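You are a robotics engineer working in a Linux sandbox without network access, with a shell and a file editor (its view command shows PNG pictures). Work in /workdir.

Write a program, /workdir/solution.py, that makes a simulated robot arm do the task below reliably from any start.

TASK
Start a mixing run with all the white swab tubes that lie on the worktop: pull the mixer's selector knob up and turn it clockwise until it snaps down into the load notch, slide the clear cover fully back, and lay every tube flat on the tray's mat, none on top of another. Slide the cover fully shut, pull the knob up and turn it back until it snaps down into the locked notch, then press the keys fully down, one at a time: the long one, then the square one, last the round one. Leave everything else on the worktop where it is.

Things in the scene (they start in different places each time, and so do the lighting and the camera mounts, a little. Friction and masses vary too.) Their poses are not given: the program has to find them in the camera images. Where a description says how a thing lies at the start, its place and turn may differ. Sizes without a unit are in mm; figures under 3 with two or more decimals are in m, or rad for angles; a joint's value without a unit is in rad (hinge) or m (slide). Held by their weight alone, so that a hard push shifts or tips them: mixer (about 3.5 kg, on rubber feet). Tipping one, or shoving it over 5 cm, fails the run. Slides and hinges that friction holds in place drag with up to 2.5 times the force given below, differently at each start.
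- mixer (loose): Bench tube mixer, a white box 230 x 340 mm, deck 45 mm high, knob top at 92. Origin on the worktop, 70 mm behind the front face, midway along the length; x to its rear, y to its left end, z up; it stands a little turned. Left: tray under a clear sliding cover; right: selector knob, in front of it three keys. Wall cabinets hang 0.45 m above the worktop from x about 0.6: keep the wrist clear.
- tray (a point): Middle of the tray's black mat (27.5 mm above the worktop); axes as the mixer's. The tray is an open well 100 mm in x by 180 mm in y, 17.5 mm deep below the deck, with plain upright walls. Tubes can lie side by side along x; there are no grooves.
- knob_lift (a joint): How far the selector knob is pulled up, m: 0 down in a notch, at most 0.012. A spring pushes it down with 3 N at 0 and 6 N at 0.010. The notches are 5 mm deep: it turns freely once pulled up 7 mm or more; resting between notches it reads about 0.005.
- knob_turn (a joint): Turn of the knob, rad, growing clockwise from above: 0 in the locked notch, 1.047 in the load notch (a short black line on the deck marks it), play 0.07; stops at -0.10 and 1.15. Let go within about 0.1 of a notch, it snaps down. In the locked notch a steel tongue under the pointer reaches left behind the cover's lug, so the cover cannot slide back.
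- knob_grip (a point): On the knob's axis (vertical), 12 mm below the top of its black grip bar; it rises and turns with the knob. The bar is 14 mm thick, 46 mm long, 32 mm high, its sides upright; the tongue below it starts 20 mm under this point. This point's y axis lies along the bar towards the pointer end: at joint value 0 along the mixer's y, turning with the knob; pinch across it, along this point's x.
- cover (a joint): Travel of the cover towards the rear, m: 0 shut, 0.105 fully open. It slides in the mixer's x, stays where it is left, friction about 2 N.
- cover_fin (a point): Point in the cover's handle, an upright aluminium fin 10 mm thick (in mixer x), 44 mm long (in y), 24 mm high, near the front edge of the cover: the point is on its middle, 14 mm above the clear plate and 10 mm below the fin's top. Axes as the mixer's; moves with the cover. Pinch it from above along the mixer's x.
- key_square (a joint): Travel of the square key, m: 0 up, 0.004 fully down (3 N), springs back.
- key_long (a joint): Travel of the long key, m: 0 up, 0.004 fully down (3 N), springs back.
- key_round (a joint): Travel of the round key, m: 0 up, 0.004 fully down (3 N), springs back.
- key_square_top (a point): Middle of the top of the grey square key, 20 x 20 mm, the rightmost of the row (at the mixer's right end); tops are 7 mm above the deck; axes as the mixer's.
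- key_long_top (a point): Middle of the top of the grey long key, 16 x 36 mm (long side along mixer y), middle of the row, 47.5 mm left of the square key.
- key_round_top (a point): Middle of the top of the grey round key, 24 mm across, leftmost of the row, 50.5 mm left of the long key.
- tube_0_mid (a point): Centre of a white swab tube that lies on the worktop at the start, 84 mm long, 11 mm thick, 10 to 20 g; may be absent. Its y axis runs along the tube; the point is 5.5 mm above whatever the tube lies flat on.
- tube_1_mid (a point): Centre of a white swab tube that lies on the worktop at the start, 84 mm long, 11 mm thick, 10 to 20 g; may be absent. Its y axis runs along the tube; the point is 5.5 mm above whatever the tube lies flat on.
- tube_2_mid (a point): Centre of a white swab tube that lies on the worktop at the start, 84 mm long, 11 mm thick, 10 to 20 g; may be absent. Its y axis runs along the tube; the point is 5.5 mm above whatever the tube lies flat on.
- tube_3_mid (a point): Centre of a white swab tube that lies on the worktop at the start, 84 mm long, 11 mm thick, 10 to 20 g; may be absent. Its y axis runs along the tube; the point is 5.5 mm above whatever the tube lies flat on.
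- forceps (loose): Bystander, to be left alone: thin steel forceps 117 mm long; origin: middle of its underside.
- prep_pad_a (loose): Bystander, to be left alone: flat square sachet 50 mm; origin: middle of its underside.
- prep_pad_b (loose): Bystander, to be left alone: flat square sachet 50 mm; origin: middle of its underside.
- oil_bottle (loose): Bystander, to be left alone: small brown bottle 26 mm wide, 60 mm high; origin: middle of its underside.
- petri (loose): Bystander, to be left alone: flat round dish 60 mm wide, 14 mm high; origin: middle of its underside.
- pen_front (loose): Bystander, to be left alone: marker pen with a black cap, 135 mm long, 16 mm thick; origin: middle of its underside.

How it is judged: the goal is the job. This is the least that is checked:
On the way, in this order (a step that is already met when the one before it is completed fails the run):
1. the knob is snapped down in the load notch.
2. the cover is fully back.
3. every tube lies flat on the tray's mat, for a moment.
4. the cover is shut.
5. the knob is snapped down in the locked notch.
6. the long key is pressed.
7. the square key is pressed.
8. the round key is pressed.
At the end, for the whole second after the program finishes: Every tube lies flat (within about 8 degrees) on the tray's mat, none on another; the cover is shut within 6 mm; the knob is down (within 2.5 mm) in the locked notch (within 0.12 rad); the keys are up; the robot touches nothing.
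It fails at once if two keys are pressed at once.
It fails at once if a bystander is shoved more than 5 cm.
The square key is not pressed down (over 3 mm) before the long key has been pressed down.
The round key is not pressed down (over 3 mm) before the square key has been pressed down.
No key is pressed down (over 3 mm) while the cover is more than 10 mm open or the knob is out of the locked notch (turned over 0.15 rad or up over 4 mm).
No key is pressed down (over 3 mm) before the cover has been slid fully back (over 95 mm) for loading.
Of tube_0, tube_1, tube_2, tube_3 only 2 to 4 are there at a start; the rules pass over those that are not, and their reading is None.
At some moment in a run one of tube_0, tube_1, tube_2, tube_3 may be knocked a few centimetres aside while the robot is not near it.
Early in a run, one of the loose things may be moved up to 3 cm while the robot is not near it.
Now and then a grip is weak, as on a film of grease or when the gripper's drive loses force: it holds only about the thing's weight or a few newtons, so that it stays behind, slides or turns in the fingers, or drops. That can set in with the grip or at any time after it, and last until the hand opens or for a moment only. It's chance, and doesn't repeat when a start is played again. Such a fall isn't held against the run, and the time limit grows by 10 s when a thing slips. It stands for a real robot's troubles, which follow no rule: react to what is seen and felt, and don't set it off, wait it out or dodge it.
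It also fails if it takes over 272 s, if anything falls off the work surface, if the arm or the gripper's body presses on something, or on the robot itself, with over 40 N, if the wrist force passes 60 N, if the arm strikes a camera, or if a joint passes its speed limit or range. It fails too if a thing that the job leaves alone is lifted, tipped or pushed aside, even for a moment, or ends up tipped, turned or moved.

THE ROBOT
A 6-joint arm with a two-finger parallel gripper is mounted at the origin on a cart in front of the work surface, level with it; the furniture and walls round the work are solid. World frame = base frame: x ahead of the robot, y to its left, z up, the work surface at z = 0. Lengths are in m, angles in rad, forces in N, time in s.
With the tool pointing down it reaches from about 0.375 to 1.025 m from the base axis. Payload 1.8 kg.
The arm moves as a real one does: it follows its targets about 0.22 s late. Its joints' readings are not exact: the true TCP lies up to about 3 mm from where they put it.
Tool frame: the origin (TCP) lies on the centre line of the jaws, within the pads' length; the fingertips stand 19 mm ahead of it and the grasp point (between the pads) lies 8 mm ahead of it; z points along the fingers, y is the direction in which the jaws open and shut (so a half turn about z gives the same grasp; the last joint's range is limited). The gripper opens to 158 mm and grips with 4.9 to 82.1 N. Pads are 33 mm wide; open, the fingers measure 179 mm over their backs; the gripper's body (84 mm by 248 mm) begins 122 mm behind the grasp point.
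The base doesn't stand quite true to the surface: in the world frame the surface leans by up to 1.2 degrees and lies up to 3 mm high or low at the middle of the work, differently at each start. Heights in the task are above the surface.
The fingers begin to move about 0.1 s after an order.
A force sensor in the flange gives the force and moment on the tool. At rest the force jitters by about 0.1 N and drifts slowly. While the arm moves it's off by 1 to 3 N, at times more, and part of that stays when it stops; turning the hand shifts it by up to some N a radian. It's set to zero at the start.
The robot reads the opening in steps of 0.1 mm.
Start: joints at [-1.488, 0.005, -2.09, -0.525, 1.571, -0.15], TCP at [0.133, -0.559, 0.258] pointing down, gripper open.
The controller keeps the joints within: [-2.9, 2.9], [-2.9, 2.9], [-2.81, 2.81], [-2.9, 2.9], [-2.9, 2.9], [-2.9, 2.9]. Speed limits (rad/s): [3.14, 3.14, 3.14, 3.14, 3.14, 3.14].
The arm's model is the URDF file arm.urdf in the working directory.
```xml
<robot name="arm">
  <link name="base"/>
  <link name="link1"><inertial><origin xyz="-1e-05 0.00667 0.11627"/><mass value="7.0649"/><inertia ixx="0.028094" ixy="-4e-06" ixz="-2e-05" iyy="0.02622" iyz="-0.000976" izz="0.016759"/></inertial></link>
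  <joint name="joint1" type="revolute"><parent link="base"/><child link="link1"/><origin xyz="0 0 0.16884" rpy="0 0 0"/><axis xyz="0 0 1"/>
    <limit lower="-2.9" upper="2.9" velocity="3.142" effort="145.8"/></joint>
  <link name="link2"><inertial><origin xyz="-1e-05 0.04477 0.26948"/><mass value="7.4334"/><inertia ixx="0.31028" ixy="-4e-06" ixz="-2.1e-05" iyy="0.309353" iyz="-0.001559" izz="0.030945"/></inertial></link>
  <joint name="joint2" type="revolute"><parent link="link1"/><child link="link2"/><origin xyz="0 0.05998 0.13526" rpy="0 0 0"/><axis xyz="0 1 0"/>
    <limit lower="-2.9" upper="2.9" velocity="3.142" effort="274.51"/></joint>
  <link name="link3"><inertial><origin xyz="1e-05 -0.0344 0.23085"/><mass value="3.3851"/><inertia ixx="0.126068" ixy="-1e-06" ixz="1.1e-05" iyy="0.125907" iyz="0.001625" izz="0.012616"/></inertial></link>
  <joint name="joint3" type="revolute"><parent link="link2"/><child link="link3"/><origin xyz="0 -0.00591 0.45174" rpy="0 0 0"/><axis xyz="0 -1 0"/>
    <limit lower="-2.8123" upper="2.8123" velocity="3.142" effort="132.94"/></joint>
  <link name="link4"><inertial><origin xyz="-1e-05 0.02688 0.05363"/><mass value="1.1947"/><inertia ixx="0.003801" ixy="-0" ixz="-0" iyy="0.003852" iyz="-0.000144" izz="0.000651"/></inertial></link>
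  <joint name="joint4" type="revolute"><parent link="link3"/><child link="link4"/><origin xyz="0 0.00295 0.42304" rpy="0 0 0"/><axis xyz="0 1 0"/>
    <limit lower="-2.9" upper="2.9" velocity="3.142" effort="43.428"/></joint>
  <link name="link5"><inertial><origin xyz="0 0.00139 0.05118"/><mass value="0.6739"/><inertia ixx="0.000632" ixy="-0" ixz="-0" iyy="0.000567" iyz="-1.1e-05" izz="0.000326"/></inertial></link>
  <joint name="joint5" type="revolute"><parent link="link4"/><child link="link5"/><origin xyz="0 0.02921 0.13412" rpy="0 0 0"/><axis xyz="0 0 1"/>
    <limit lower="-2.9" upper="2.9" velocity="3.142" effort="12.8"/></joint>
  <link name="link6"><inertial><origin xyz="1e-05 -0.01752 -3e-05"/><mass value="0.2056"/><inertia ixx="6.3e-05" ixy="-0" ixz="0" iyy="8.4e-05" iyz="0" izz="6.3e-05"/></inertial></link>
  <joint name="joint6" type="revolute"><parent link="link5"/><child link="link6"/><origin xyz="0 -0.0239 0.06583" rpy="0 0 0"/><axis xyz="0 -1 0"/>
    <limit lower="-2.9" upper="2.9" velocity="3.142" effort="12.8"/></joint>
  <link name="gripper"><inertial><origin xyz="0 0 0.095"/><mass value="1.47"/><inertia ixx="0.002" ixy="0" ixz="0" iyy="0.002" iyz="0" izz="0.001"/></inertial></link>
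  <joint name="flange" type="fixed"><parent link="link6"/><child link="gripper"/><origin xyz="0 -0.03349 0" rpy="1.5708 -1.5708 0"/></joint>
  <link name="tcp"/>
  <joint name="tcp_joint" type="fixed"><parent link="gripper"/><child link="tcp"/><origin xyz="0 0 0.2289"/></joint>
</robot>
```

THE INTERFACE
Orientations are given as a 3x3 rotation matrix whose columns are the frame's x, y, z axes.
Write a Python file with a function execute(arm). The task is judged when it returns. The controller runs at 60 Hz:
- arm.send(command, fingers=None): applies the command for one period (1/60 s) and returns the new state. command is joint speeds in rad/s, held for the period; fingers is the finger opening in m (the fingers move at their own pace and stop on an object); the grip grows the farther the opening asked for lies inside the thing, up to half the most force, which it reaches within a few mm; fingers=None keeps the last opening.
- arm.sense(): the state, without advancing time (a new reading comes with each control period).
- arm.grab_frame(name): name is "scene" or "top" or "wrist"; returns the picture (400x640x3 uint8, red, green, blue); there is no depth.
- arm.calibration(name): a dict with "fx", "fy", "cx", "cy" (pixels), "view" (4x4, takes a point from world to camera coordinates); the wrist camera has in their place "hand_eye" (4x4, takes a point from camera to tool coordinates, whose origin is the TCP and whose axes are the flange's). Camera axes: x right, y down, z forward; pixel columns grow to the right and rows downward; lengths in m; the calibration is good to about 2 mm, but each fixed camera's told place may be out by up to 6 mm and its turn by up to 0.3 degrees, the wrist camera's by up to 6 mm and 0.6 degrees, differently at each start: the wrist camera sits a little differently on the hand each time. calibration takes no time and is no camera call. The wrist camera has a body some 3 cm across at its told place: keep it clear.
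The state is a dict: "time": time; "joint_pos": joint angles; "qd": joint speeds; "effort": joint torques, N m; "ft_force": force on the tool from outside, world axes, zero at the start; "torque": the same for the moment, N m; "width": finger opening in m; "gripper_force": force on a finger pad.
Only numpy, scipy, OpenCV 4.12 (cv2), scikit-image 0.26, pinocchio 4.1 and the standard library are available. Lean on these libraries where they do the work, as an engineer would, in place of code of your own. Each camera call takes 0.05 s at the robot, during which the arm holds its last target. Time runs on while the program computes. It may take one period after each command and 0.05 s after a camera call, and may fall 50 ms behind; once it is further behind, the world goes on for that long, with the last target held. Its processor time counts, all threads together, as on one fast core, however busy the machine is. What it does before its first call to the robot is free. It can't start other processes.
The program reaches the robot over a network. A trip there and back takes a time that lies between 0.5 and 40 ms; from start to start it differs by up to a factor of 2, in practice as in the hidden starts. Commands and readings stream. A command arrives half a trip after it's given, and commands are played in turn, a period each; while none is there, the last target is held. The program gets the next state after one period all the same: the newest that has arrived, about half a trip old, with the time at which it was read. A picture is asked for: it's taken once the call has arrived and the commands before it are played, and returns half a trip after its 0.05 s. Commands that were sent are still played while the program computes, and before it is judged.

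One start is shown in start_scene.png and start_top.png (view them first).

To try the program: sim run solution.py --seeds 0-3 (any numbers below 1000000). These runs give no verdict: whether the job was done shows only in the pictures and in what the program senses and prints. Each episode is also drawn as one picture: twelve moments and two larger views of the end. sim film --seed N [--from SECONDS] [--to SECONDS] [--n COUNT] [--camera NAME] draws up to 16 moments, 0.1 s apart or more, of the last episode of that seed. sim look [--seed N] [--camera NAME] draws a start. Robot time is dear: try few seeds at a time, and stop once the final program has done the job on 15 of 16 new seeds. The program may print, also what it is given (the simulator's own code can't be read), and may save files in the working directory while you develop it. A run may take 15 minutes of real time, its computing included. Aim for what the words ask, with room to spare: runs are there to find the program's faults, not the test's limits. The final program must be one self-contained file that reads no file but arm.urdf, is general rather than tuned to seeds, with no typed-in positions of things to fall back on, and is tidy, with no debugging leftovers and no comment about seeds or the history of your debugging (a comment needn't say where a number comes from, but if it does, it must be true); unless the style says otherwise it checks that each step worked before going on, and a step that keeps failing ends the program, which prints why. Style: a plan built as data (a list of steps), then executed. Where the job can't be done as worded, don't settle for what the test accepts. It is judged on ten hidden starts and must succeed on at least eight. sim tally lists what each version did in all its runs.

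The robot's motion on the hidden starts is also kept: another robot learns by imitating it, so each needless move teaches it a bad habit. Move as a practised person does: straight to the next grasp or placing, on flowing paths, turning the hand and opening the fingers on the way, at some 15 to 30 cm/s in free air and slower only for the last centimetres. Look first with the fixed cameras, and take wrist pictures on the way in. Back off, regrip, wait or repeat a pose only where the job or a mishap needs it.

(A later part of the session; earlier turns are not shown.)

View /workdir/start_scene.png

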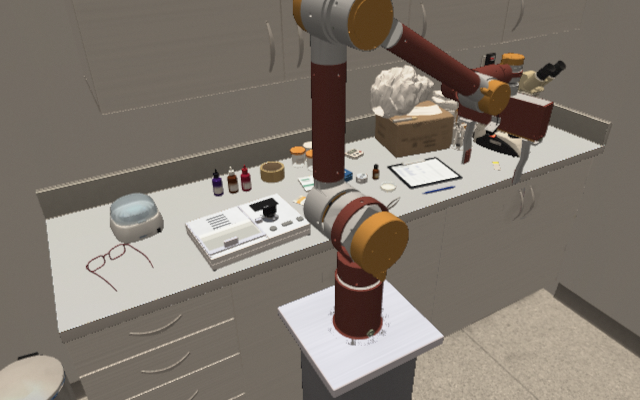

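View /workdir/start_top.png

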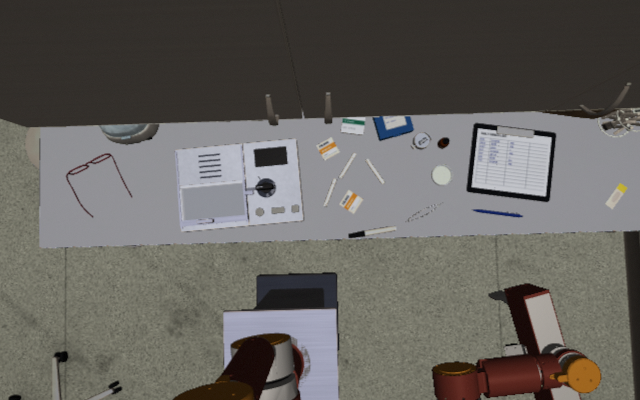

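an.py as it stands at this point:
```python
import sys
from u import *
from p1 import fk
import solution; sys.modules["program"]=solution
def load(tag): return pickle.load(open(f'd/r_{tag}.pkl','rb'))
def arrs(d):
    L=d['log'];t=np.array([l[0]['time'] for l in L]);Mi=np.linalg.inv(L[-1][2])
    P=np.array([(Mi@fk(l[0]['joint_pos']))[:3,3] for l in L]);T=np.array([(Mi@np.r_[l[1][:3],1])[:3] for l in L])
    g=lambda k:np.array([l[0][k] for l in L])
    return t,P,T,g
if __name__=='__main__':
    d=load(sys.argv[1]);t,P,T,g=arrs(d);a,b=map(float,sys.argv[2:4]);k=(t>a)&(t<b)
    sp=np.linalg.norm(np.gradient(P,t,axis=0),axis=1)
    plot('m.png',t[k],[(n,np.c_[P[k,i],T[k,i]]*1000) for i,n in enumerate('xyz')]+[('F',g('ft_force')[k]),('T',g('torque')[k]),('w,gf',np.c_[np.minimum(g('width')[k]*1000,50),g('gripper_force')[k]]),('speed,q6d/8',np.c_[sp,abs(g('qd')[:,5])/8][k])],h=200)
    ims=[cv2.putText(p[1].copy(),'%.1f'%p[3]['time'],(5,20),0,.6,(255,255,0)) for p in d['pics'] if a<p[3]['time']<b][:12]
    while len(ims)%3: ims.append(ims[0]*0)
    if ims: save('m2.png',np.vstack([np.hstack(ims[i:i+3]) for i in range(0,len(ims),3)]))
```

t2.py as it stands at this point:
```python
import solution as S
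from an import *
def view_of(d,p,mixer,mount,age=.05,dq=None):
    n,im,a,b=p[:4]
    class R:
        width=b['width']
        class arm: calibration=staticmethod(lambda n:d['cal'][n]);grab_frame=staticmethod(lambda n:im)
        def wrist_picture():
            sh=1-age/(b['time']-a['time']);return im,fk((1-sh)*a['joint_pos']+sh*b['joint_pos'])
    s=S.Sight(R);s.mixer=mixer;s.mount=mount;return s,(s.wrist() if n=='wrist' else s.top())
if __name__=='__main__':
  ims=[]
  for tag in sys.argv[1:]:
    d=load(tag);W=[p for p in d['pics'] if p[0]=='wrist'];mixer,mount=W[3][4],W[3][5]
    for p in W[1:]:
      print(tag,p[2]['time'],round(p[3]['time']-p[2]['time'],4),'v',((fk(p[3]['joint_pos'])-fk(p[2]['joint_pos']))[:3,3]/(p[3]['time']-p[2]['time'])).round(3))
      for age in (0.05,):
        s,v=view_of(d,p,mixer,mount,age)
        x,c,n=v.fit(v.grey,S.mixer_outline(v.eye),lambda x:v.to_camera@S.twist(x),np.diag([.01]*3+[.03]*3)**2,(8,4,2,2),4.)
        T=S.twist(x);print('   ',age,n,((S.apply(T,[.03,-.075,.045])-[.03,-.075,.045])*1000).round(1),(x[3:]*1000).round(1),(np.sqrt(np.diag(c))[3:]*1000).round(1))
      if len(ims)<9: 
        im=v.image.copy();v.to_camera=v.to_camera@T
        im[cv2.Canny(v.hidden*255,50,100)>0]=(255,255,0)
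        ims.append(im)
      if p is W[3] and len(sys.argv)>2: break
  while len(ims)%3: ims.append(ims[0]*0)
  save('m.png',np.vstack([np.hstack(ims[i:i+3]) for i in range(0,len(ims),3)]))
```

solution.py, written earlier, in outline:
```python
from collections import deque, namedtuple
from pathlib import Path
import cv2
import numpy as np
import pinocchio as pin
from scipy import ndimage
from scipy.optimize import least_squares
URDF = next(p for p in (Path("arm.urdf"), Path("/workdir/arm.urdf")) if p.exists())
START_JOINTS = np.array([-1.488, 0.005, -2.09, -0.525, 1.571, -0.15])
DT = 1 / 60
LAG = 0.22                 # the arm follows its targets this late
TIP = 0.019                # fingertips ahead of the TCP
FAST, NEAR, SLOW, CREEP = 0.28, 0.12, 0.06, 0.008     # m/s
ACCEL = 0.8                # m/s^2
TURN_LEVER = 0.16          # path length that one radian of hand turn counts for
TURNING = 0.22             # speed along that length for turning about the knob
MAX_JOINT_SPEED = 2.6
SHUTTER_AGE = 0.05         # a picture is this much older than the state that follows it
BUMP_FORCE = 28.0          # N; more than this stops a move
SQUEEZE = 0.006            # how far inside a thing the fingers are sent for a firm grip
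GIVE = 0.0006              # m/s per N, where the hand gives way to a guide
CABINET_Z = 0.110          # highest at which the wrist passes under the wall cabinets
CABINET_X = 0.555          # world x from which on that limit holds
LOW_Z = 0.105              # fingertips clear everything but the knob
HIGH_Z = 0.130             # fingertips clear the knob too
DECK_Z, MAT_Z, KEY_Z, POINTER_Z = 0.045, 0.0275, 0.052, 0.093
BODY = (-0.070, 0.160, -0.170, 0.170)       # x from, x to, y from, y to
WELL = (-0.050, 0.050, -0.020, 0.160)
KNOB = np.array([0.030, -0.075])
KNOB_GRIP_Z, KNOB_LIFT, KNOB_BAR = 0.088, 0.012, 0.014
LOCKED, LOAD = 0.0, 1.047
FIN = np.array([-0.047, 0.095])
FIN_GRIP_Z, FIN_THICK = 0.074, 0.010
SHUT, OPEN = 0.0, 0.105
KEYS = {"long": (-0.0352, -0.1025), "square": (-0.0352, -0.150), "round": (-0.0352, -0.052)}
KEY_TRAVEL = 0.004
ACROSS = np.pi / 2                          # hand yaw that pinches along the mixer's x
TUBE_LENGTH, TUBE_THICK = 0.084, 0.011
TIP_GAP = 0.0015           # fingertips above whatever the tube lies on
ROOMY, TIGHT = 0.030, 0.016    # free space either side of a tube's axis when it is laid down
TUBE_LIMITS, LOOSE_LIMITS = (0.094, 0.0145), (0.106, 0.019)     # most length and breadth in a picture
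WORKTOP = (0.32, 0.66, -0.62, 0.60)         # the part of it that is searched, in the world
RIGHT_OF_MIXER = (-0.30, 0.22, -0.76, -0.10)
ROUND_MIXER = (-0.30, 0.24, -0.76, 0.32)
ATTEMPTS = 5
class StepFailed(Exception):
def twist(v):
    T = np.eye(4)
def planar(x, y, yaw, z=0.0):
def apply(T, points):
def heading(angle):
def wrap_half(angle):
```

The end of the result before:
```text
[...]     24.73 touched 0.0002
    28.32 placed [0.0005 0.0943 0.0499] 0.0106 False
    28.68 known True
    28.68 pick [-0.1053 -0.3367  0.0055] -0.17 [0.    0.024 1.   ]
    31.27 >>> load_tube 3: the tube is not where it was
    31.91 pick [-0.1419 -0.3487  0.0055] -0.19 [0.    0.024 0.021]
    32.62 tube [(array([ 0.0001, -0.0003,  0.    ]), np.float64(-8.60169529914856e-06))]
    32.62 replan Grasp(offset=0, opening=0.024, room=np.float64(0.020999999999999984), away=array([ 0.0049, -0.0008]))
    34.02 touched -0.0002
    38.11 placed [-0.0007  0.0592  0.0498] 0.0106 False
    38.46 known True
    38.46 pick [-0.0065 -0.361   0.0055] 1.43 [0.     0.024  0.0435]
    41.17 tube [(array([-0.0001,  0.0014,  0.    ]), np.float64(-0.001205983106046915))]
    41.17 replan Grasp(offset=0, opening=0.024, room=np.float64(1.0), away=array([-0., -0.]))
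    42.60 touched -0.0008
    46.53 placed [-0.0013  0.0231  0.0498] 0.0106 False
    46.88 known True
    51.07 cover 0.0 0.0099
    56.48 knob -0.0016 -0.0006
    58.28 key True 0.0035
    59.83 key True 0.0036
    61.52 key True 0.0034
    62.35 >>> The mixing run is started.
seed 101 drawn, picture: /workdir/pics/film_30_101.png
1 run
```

```bash
cd /workdir; cat > chk.py <<'E'
import sys,subprocess,glob,os,cv2,numpy as np
rows=[]
for s in sys.argv[1:]:
    f=subprocess.run(f'sim film --seed {s} --camera top --n 2',shell=True,capture_output=True,text=True).stdout.split()[-1]
    im=cv2.imread(f);a,b=im[130:300,110:480],im[130:300,710:1080]
    film=cv2.imread(max(glob.glob(f'pics/film_*_{s}.png'),key=os.path.getmtime))
    z=lambda x:cv2.resize(x,(555,255),interpolation=cv2.INTER_CUBIC)
    dif=np.clip(cv2.absdiff(a,b).astype(int)*3,0,255).astype(np.uint8)[:,170:]
    r=np.hstack([z(a)[:,130:],z(b),cv2.resize(dif,(300,255)),cv2.resize(film[675:1035,130:530],(283,255))])
    rows.append(cv2.putText(r,s,(3,20),0,.7,(0,255,255),2))
cv2.imwrite('m.png',np.vstack(rows))
E
python chk.py 100 101 102 103
```

View /workdir/m.png

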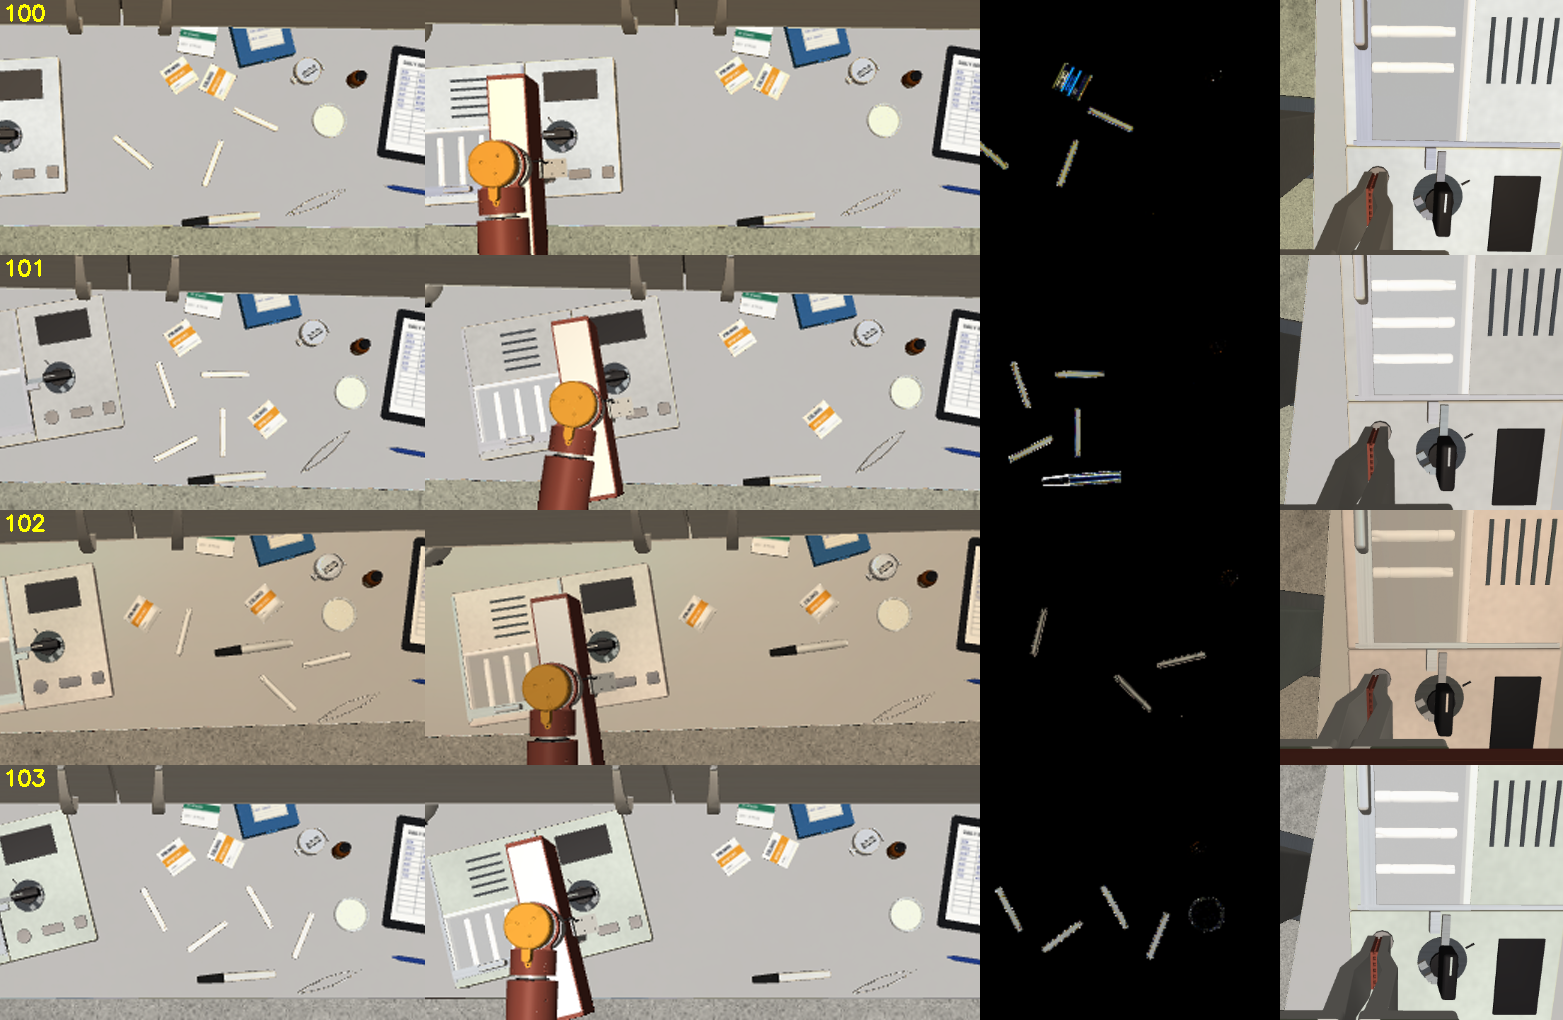

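```bash
cd /workdir; sim film --seed 101 --camera top --from 28.5 --to 38.5 --n 16; python - <<'E'
from an import *
import solution as S
from t2 import view_of
d=load('15106')
ims=[]
for p in d['pics']:
    t=p[3]['time']
    if 20<t<47:
        s,v=view_of(d,p,p[4],p[5])
        if p[0]=='top': v.to_camera=np.array(d['cal']['top']['view'])@p[4]
        c,g,seen=v.plane((-.23,-.13,-.43,-.26),.008,.0004)
        if seen.mean()>.3:
            g=cv2.cvtColor(np.clip(g*1.4,0,255).astype(np.uint8),cv2.COLOR_GRAY2RGB);g[::25,::3]=(255,0,0)
            ims.append(cv2.putText(g,'%s %.1f'%(p[0],t),(5,20),0,.6,(255,255,0)))
while len(ims)%3: ims.append(ims[0]*0)
save('m2.png',np.vstack([np.hstack(ims[i:i+3]) for i in range(0,len(ims),3)]))
E
```

View /workdir/m2.png

```text
picture: /workdir/pics/part_6_101.png
```

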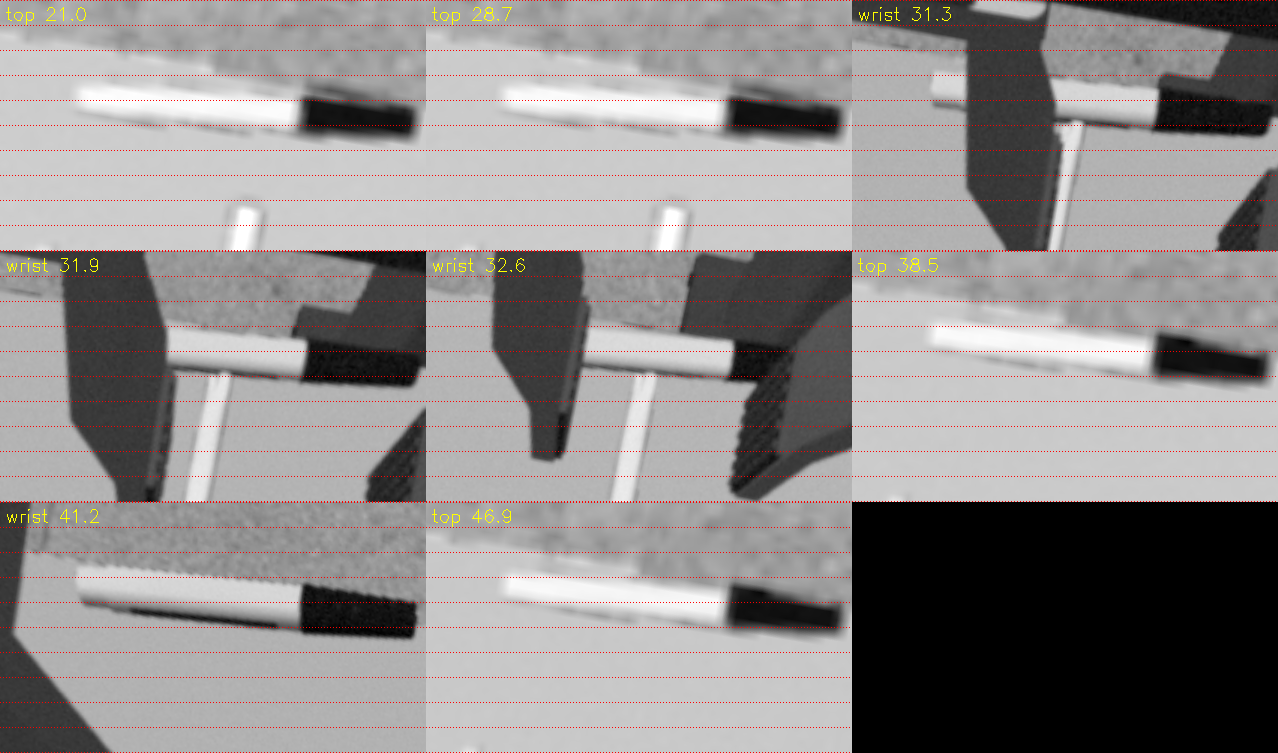

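```bash
cd /workdir; md5sum solution.py; sim run solution.py --seeds 200-203 | grep -v drawn; python chk.py 200 201 202 203
```

View /workdir/m.png

```text
28dbb9b8bb26910fce5fbb8e73de2746  solution.py
seed 200: ran (48.24 s, 0.53 s of it while the program computed)
  peaks (forces smoothed over 0.04 s; joint_speed as a share of its limit): {'wrist_N': 17.62, 'joint_speed': 0.55}
  printed:
    The mixing run is started.
seed 201: ran (60.98 s, 0.66 s of it while the program computed)
  peaks (forces smoothed over 0.04 s; joint_speed as a share of its limit): {'wrist_N': 17.42, 'joint_speed': 0.52}
  printed:
    load_tube 2: the grip on the tube is weak
    The mixing run is started.
seed 202: ran (56.02 s, 0.5 s of it while the program computed)
  peaks (forces smoothed over 0.04 s; joint_speed as a share of its limit): {'wrist_N': 22.86, 'joint_speed': 0.54}
  printed:
    The mixing run is started.
seed 203: ran (70.2 s, 0.57 s of it while the program computed)
  peaks (forces smoothed over 0.04 s; joint_speed as a share of its limit): {'wrist_N': 20.37, 'joint_speed': 0.48}
  printed:
    load_tube 3: the grip on the tube is weak
    load_tube 3: the tube did not come down flat
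    The mixing run is started.
4 run
```

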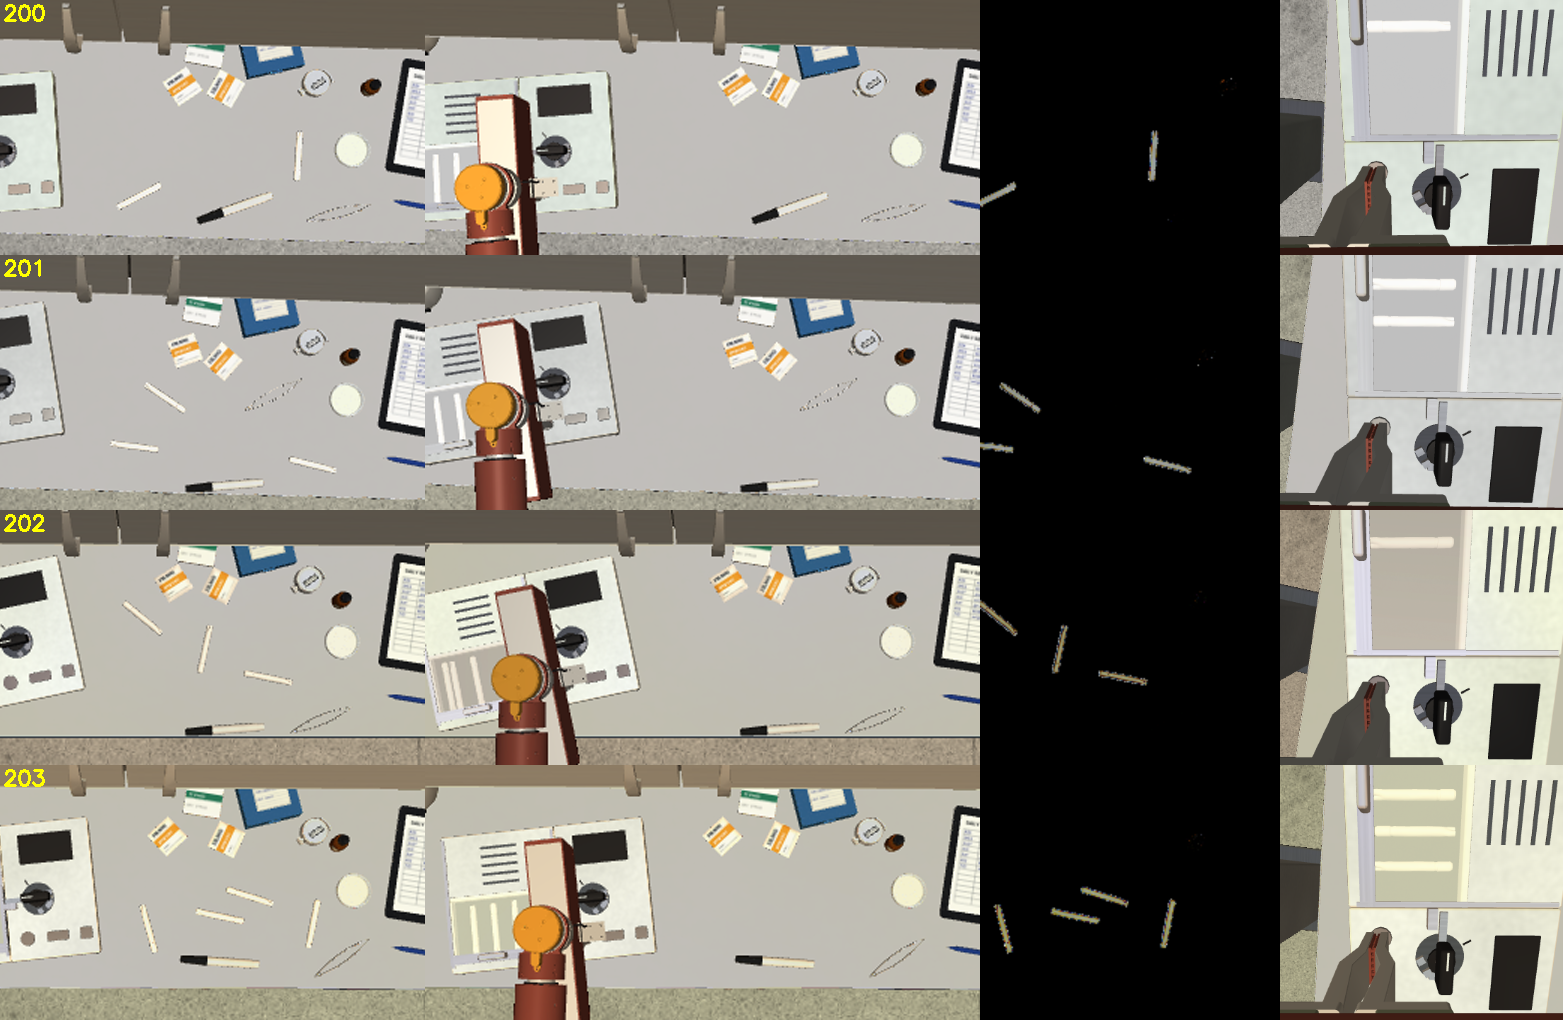

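```bash
cd /workdir; python - <<'E'
s=open('chk.py').read()
s=s.replace("im[130:300,710:1080]","im[130:300,710:1080];c=cv2.resize(im[165:295,670:830],(314,255),interpolation=cv2.INTER_CUBIC)").replace("z(b),","c,z(b)[:,250:],").replace("[:,170:]\n","[:,140:]\n").replace("(300,255)","(345,255)")
open('chk.py','w').write(s)
E
python chk.py 200 201 202 203; cp $(sim film --seed 203 --camera wrist --from 39 --to 47 --n 16 | awk '{print $NF}') m2.png
```

View /workdir/m.png

View /workdir/m2.png

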